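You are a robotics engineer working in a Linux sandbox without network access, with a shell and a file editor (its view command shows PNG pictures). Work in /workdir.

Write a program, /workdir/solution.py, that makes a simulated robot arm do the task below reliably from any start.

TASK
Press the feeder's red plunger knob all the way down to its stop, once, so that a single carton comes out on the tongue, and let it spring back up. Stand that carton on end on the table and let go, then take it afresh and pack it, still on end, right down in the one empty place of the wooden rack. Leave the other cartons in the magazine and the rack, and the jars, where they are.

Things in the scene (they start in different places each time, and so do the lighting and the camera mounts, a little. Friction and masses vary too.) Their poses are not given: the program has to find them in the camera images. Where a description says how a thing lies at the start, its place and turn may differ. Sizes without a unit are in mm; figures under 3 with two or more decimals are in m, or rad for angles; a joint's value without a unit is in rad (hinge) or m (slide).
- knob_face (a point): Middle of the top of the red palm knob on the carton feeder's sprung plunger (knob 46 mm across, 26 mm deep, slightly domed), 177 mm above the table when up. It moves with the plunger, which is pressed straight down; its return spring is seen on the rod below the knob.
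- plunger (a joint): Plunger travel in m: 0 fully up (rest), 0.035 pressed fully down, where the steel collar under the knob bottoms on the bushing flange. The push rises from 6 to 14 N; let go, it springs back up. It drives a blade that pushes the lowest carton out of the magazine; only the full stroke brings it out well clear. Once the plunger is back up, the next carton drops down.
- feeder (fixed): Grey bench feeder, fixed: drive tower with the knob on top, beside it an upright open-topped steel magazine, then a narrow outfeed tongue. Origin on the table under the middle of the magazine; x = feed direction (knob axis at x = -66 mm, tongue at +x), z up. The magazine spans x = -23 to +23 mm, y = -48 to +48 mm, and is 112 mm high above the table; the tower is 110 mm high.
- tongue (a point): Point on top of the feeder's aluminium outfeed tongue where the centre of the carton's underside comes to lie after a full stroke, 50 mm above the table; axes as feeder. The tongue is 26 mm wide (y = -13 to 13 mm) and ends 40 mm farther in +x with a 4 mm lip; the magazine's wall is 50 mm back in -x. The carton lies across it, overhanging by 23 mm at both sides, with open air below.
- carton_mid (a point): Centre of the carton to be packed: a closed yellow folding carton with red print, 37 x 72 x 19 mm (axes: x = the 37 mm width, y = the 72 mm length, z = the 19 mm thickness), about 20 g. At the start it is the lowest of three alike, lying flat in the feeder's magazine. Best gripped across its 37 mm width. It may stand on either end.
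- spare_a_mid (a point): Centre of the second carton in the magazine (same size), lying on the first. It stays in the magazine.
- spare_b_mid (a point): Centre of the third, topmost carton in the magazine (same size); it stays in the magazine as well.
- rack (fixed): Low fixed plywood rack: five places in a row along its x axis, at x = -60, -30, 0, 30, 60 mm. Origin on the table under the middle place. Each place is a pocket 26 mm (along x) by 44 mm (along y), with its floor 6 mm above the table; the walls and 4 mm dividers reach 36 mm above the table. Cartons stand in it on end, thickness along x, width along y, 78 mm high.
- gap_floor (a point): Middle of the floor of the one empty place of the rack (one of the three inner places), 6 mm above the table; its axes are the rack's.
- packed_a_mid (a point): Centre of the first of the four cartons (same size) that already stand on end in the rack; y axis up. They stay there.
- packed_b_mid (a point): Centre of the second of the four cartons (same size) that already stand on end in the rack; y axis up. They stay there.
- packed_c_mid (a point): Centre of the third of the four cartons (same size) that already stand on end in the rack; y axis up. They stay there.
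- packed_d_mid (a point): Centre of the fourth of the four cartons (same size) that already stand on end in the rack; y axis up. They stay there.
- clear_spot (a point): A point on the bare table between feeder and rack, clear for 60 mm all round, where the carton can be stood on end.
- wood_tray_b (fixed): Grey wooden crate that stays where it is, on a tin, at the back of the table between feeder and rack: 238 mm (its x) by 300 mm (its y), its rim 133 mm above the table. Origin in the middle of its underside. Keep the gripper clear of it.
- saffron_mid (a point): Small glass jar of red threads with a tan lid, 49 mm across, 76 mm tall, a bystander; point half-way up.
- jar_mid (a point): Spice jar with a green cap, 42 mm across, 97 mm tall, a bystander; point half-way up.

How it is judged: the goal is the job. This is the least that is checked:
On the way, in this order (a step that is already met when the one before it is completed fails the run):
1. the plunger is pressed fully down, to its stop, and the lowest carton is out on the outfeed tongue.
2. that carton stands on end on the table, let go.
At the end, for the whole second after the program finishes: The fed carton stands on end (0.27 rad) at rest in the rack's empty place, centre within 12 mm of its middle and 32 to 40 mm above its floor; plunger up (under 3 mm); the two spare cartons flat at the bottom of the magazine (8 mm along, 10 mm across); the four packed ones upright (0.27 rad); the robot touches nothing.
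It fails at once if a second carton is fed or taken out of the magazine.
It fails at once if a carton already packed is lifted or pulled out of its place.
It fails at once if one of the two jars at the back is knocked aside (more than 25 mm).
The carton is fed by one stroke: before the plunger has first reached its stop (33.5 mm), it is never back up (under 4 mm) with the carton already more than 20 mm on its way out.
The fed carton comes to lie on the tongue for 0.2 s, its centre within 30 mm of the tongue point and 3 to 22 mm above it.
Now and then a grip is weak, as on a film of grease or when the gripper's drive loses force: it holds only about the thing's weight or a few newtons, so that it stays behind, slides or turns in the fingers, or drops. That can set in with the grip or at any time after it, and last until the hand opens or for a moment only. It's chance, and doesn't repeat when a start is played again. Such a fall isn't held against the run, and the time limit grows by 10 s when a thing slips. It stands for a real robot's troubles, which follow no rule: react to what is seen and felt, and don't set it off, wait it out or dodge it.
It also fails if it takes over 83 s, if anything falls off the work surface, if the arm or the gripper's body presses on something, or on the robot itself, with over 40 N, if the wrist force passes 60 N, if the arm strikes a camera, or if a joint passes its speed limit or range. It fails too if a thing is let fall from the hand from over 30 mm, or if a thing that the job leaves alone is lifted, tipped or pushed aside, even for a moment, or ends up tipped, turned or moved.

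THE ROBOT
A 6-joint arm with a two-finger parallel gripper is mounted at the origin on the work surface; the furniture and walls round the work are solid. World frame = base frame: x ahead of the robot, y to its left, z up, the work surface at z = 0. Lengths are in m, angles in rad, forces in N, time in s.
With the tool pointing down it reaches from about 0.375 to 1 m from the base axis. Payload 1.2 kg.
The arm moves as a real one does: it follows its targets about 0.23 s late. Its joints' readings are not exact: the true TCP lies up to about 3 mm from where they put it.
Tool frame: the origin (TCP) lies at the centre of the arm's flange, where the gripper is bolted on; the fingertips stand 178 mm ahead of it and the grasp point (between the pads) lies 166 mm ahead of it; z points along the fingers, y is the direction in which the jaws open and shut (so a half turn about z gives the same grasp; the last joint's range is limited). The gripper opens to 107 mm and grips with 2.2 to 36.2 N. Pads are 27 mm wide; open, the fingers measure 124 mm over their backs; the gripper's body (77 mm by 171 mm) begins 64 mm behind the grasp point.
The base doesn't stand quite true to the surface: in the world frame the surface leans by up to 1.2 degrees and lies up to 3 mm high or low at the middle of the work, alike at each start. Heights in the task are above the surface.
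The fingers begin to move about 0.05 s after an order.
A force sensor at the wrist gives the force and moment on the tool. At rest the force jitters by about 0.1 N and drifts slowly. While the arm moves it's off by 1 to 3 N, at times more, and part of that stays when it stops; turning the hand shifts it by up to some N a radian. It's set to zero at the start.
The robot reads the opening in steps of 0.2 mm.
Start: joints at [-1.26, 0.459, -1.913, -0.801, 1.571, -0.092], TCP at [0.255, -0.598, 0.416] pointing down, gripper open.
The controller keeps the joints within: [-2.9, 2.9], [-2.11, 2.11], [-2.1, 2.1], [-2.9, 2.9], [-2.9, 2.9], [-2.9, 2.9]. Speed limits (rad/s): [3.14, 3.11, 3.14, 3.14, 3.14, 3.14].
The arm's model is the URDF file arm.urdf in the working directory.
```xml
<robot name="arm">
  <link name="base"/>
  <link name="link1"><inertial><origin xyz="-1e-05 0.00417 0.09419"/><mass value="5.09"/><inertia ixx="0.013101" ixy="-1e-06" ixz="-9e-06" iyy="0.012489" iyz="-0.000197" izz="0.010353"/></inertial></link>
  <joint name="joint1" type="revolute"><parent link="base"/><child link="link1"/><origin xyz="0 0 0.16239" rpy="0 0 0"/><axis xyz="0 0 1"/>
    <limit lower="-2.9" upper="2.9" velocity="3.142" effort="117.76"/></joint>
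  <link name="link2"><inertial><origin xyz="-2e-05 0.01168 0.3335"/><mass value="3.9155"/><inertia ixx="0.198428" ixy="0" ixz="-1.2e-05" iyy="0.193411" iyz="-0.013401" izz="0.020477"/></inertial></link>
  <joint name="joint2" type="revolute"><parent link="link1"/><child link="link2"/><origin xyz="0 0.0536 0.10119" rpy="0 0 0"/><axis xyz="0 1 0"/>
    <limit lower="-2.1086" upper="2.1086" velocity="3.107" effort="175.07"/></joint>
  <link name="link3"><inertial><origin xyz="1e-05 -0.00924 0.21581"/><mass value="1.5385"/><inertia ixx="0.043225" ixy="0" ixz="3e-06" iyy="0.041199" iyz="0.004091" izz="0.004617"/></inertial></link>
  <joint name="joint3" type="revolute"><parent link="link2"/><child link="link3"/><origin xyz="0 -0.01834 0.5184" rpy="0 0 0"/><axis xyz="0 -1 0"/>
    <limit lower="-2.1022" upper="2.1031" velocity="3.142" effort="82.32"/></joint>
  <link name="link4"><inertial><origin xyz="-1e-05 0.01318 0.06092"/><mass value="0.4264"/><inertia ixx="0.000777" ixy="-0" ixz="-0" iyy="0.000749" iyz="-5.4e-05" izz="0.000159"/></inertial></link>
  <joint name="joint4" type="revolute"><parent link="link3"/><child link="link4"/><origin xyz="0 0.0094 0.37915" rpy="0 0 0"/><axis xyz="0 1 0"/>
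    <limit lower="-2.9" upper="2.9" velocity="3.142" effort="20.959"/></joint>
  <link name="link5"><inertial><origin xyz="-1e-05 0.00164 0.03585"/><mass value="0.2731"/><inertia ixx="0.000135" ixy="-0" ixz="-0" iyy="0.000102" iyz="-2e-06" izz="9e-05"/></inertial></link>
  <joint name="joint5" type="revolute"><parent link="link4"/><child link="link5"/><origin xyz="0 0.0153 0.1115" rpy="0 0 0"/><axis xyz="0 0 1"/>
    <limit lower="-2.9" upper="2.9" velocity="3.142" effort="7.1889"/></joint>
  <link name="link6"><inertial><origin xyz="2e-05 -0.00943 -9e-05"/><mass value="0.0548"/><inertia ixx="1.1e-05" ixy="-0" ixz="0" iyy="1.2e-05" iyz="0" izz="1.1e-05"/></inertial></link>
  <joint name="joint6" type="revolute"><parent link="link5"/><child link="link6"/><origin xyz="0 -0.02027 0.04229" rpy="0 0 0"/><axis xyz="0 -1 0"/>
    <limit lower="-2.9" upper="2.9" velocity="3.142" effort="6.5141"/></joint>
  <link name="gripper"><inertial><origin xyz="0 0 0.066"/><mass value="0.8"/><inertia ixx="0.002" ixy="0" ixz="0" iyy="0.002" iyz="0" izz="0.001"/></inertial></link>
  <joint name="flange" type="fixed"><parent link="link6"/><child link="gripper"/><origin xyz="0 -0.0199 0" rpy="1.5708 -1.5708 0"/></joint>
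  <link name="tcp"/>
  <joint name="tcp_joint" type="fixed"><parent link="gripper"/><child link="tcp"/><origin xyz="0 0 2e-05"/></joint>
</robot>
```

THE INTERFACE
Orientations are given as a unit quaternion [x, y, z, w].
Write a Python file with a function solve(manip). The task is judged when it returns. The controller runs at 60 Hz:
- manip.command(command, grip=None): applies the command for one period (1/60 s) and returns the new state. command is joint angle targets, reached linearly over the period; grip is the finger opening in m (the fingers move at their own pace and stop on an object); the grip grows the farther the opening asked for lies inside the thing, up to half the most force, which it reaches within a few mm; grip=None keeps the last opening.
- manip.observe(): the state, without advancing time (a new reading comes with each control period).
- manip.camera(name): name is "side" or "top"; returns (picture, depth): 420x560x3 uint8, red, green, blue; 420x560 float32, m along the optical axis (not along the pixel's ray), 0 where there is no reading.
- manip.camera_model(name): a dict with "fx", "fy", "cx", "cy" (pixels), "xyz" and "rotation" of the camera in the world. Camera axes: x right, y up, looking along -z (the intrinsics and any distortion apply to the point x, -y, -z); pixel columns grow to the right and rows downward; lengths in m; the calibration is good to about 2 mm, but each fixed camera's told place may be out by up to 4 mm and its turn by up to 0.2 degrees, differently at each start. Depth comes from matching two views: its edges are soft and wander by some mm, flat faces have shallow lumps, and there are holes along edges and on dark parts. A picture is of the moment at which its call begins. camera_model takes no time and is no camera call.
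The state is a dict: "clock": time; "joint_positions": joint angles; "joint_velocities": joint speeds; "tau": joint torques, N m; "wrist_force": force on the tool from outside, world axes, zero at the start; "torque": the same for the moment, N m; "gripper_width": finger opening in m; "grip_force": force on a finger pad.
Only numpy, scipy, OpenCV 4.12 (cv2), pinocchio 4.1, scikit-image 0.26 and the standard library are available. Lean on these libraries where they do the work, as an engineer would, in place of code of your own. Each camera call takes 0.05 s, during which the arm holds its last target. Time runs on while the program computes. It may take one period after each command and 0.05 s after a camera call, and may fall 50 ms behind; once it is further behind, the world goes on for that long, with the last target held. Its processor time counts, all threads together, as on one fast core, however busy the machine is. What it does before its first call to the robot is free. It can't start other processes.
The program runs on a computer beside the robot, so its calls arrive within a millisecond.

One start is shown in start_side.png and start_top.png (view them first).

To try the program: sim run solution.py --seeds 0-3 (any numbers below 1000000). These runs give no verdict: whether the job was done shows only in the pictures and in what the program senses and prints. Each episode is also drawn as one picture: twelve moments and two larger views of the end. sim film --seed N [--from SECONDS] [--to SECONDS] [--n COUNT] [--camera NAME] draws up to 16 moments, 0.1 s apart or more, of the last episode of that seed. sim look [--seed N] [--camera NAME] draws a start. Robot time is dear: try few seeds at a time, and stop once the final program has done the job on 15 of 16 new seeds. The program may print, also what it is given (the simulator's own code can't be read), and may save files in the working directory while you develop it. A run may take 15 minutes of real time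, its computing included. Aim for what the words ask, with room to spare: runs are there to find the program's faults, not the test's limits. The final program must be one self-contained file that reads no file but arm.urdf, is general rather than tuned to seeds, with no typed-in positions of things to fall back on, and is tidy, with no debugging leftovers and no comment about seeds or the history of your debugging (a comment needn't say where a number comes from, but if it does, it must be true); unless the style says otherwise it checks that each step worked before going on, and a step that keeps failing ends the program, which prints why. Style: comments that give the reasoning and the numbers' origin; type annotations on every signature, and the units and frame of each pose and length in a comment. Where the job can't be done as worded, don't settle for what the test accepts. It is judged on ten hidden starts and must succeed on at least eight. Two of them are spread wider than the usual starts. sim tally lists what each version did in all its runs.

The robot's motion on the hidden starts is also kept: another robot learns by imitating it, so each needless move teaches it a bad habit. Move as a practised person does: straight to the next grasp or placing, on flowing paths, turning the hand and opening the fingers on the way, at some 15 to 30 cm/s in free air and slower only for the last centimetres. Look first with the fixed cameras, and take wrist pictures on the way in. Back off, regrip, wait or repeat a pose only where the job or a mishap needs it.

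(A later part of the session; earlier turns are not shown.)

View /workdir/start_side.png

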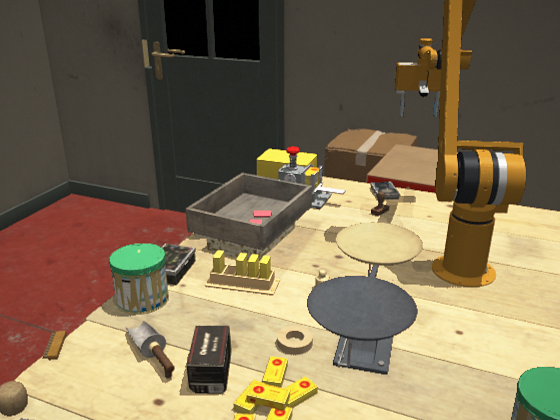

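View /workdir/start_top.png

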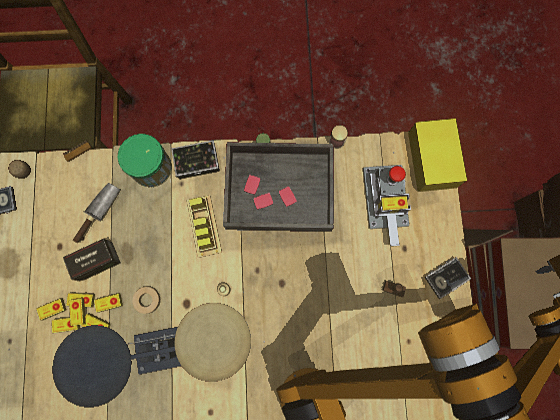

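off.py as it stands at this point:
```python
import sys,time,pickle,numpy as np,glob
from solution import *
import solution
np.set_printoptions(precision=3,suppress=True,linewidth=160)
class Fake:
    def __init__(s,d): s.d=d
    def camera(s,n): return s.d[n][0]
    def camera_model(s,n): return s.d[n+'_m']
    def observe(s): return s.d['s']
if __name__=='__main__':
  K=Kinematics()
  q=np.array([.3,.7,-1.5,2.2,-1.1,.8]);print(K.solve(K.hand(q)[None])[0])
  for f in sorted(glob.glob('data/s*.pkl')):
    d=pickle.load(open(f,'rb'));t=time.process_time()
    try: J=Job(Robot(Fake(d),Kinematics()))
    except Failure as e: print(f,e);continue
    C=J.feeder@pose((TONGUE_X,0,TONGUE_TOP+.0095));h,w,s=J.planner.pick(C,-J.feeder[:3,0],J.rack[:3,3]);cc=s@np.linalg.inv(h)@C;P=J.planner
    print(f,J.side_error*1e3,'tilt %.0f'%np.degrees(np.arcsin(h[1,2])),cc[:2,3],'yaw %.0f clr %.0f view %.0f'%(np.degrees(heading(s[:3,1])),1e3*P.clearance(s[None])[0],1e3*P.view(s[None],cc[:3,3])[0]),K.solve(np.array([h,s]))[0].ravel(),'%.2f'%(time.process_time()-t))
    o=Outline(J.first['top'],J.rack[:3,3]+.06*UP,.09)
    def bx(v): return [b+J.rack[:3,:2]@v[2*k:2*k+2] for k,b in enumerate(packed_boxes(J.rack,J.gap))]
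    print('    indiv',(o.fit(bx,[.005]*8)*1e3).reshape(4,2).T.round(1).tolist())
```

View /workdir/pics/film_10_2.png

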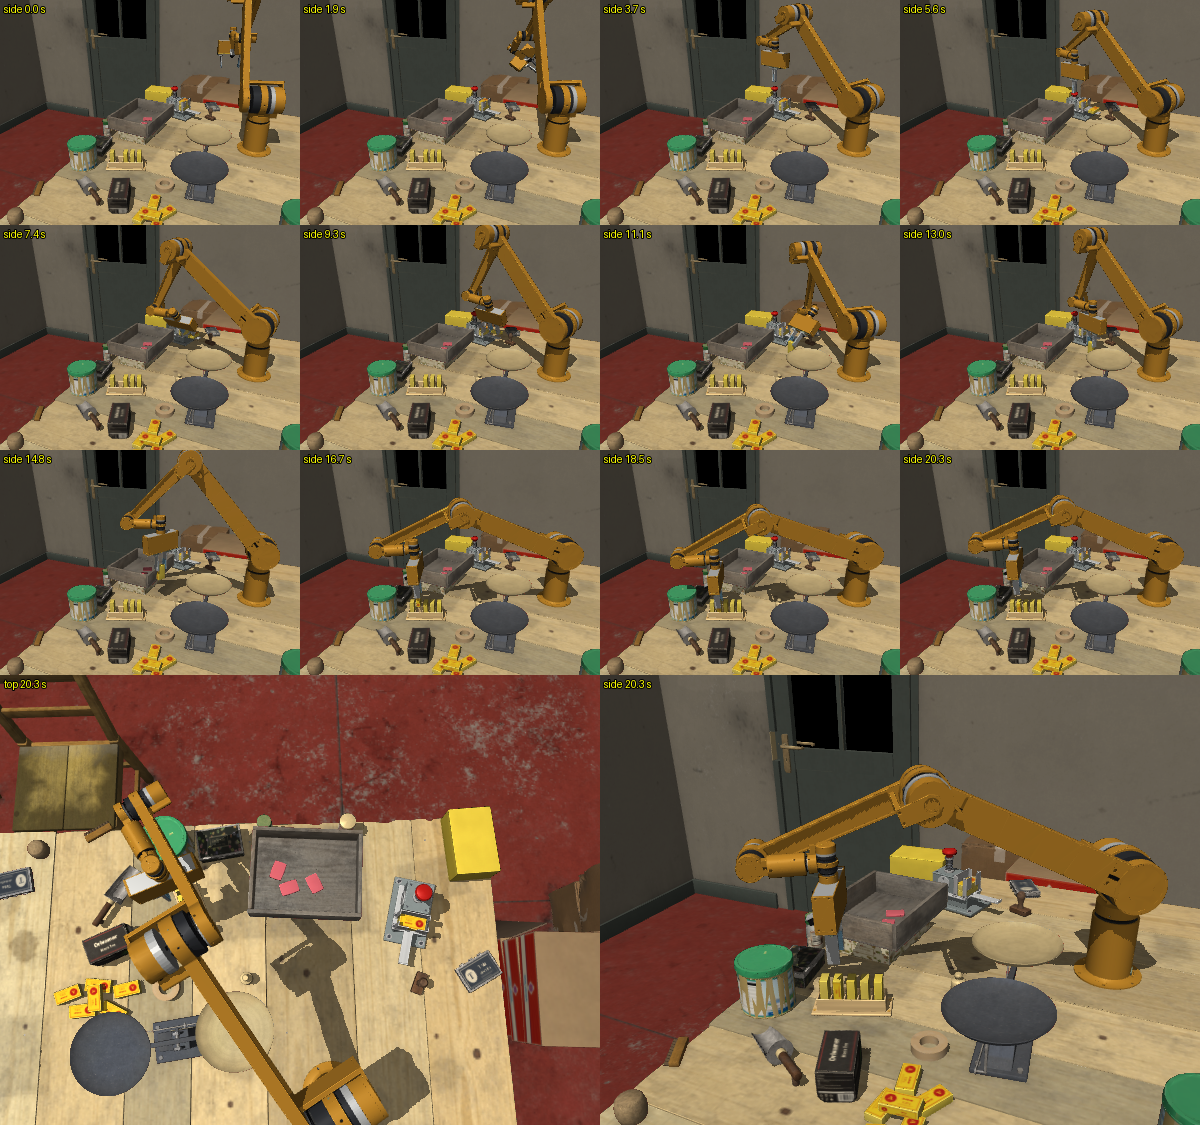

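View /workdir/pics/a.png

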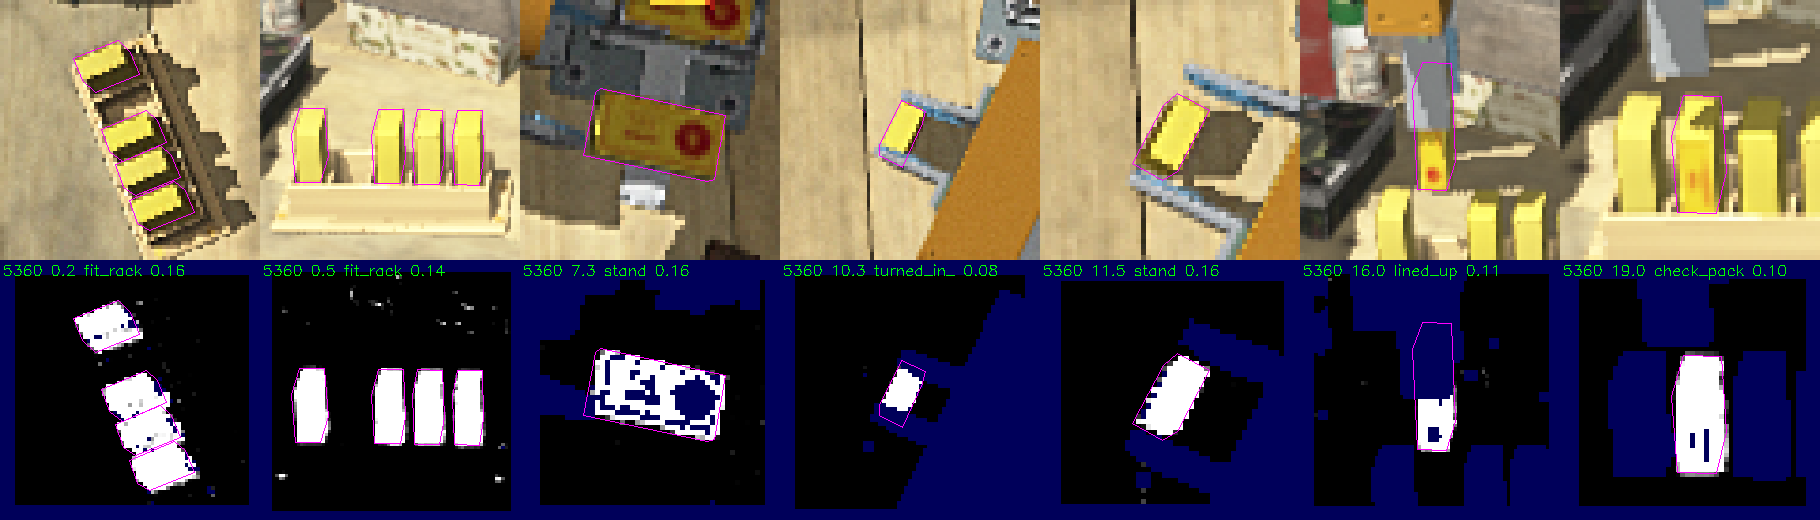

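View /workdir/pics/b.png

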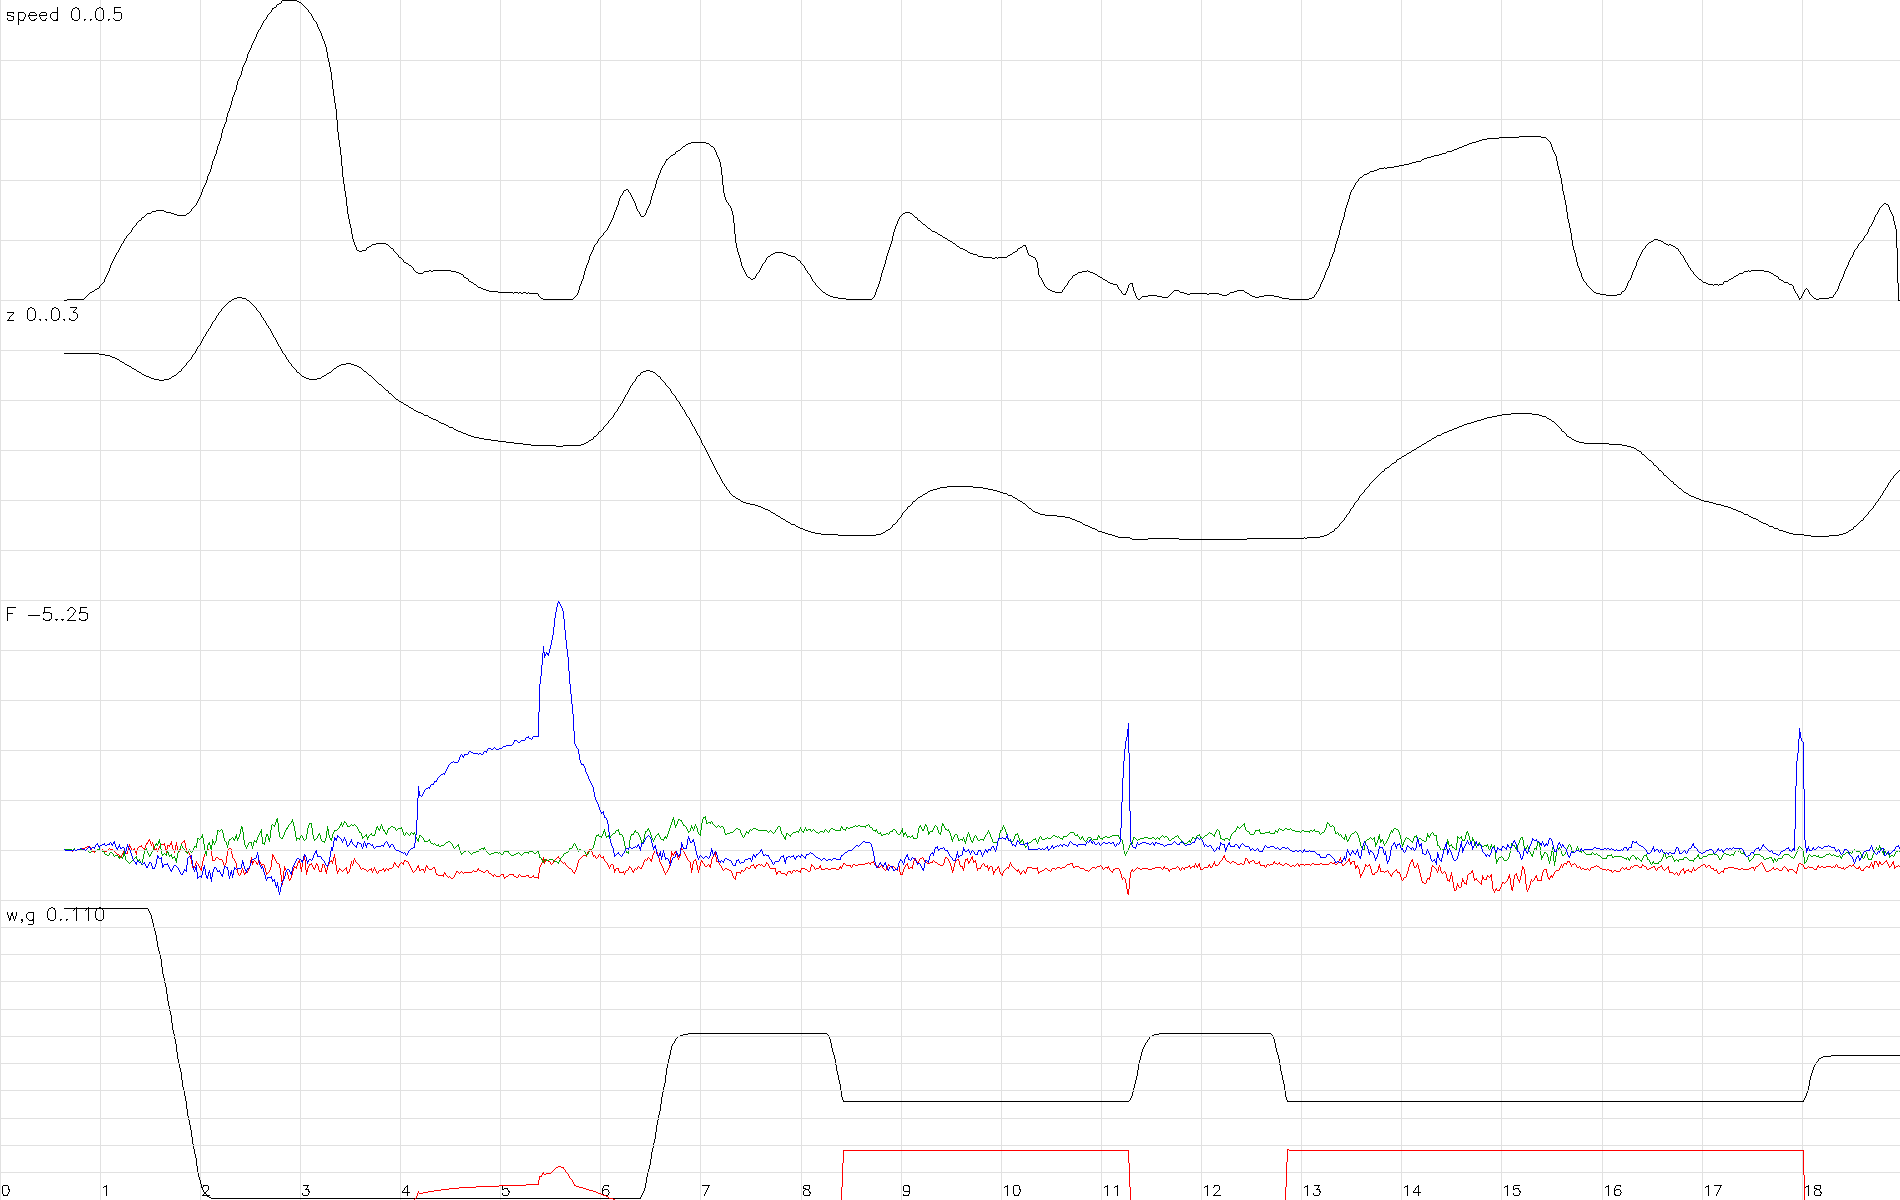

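```bash
cd /workdir; sim run dev.py --seeds 0,1,3,4,5,6 | grep -v drawn; cat > st.py <<'E'
import sys,pickle,glob,numpy as np
from off import *
for f in sorted(glob.glob('data/run_*')):
    L,F,S,T=pickle.load(open(f,'rb'));K=Kinematics()
    P=np.array([K.hand(l[2]['joint_positions'])[:3,3] for l in L]);Fz=np.array([l[2]['wrist_force'][2] for l in L]);t=np.array([l[2]['clock'] for l in L])
    i=np.argmax(Fz>4);j=np.argmax(Fz>16.5);k=np.argmax(Fz>21)
    last=np.flatnonzero(Fz>3.5);last=last[np.r_[True,np.diff(last)>30]]
    print(f,'first',(P[i]*1e3).round(1)-(0,0,189),'stop',(P[[j,k],2]*1e3-154).round(1),'Fpre %.1f'%Fz[j-5],'T',T[2]*1e3,[(P[a]*1e3).round(1) for a in last[1:]])
E
python st.py
```

```text
seed 0: ran (14.25 s, 0.33 s of it while the program computed)
  peaks (forces smoothed over 0.04 s; joint_speed as a share of its limit): {'wrist_N': 23.39, 'joint_speed': 0.64}
  printed:
     5.4 guarded True [ 562.5 -236.1  155. ] over 15.0
     7.0 fit stand [-0.4  0.7  1.7] mf 0.13 n 279
     10.1 fit turned_in_hand [ 1.4  0.  -0.8  0. ] mf 0.16 n 46
     11.3 guarded True [334.9 -85.3  54.8] over 8.8
     11.5 fit stand [ 0.9  1.2 -3.6] mf 0.14 n 101
    Stopped: the arm cannot follow any path to the next pose.
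    key 8354
seed 1: ran (20.36 s, 0.31 s of it while the program computed)
  peaks (forces smoothed over 0.04 s; joint_speed as a share of its limit): {'wrist_N': 23.17, 'joint_speed': 0.62}
  printed:
     5.3 guarded True [ 514.6 -188.1  155.3] over 15.3
     6.8 fit stand [-0.  -0.5 -4.7] mf 0.13 n 207
     9.9 fit turned_in_hand [ 3.8  0.  -3.6  0.2] mf 0.08 n 76
     11.3 guarded True [ 334.9 -115.4   52.8] over 6.8
     11.5 fit stand [-3.4  7.1 -4. ] mf 0.15 n 96
     16.1 fit lined_up [ 1.3 -1.  -7.7  3.5] mf 0.12 n 162
     18.0 guarded True [508.5 394.8  64.7] over 9.3
     19.1 fit check_packed [ 0.4 -1.1  2.2] mf 0.09 n 92
    Done: the carton stands in the rack's empty place.
    key 0575
seed 3: ran (20.4 s, 0.32 s of it while the program computed)
  peaks (forces smoothed over 0.04 s; joint_speed as a share of its limit): {'wrist_N': 23.42, 'joint_speed': 0.64}
  printed:
     5.5 guarded True [ 547.3 -268.1  154.4] over 14.4
     7.1 fit stand [ 0.4  1.1 -3.6] mf 0.16 n 242
     10.2 fit turned_in_hand [-1.7  1.   1.   0.3] mf 0.07 n 83
     11.2 guarded True [ 334.9 -145.3   59.9] over 13.9
     11.4 fit stand [-1.5 -2.3 -2.8] mf 0.16 n 102
     16.1 fit lined_up [-2.1 -0.3 -1.6 -0.7] mf 0.11 n 181
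     18.0 guarded True [485.4 408.7  68.9] over 7.5
     19.1 fit check_packed [ 1.8 -0.1 -0.4] mf 0.06 n 142
    Done: the carton stands in the rack's empty place.
    key 0796
seed 4: ran (19.91 s, 0.34 s of it while the program computed)
  peaks (forces smoothed over 0.04 s; joint_speed as a share of its limit): {'wrist_N': 23.02, 'joint_speed': 0.65}
  printed:
     5.4 guarded True [ 596.2 -196.7  155. ] over 15.0
     7.0 fit stand [ 0.4  0.8 -2.7] mf 0.15 n 275
     10.3 fit turned_in_hand [ 2.6 -7.6 -1.1 -0.1] mf 0.08 n 66
     11.2 guarded True [320.6 -85.3  62.2] over 16.2
     11.4 fit stand [-6.5  1.9  4.7] mf 0.12 n 95
     15.6 fit lined_up [ -1.2  -0.4  -5.4 -61. ] mf 0.15 n 99
     17.5 guarded True [472.5 377.1  66.7] over 9.0
     18.6 fit check_packed [-2.8 -0.2  0.6] mf 0.17 n 163
    Done: the carton stands in the rack's empty place.
    key 2329
seed 5: ran (14.18 s, 0.32 s of it while the program computed)
  peaks (forces smoothed over 0.04 s; joint_speed as a share of its limit): {'wrist_N': 24.2, 'joint_speed': 0.62}
  printed:
     5.3 guarded True [ 515.9 -213.8  155.2] over 15.2
     6.9 fit stand [-0.2  1.1  2.8] mf 0.19 n 204
     10.0 fit turned_in_hand [ 1.5 -0.  -1.  -0.1] mf 0.07 n 53
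     11.2 guarded True [320.7 -85.4  56.6] over 10.6
     11.4 fit stand [-2.2  2.4 -9.2] mf 0.17 n 91
    Stopped: the arm cannot follow any path to the next pose.
    key 6415
seed 6: ran (19.09 s, 0.44 s of it while the program computed)
  peaks (forces smoothed over 0.04 s; joint_speed as a share of its limit): {'wrist_N': 23.14, 'joint_speed': 0.64}
  printed:
     5.4 guarded True [ 571.4 -194.5  154.2] over 14.2
     7.0 fit stand [-0.8  0.6 -3.1] mf 0.16 n 258
    At 8.8 s the carton slipped out of the fingers.
     10.7 fit find_carton [-0.4 -0.8  4.8] mf 0.15 n 273
     10.7 fit find_carton [  -1.2    0.9 -195.8] mf 0.40 n 273
     10.7 fit find_carton [   2.9    4.4 -136. ] mf 0.49 n 273
     10.7 fit find_carton [  3.4   5.8 455.3] mf 0.54 n 273
     12.0 fit stand [-0.  -0.  -0.5] mf 0.16 n 271
     15.0 fit turned_in_hand [ 0.9 -0.  -0.1  0.7] mf 0.12 n 70
     16.0 guarded True [ 334.9 -115.3   60.9] over 14.9
     16.3 fit stand [-0.1 -0.4  0.7] mf 0.22 n 94
    Stopped: the arm cannot follow any path to the next pose.
    key 5075
6 run
data/run_0575.pkl first [ 516.  -187.9   -0.6] stop [0.6 0.5] Fpre 11.5 T [ -6.462  -0.127 999.979   3.837] [array([ 385. , -242.5,   67.6]), array([ 335.2, -115.4,   54.5]), array([508.9, 394.8,  65.2])]
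data/run_0796.pkl first [ 549.5 -266.9   -0.5] stop [0.6 0.6] Fpre 11.0 T [-12.011  -6.44  999.907   5.433] [array([ 335.7, -144.7,   62.3]), array([486.3, 409.2,  65.9])]
data/run_2329.pkl first [ 597.9 -196.3   -0.4] stop [-0.2 -0.2] Fpre 11.1 T [ -8.787  -2.094 999.959   4.583] [array([321.1, -85.2,  64.1]), array([473.2, 377.3,  66.4])]
data/run_5075.pkl first [ 473.9 -522.4   76.6] stop [ 0. -0.] Fpre 11.2 T [ -6.543  -3.87  999.971   2.944] [array([ 572.7, -193.7,  188.8]), array([ 335.4, -115. ,   62.1])]
data/run_5360.pkl first [ 510.9 -245.9   -0.2] stop [1.  0.9] Fpre 11.3 T [ -6.646  -1.137 999.977   4.008] [array([348. , -94. ,  64.3]), array([536.2, 389.2,  65.3])]
data/run_6415.pkl first [ 517.2 -213.5   -0.4] stop [0.7 0.7] Fpre 11.3 T [ -6.623  -0.926 999.978   3.877] [array([321.1, -85.1,  58.4])]
data/run_8354.pkl first [ 343.8 -589.9  113.2] stop [0.3 0.3] Fpre 11.1 T [ -8.757  -2.69  999.958   4.567] [array([ 564.2, -235.6,  189.2]), array([335.4, -85.1,  85.7])]
```

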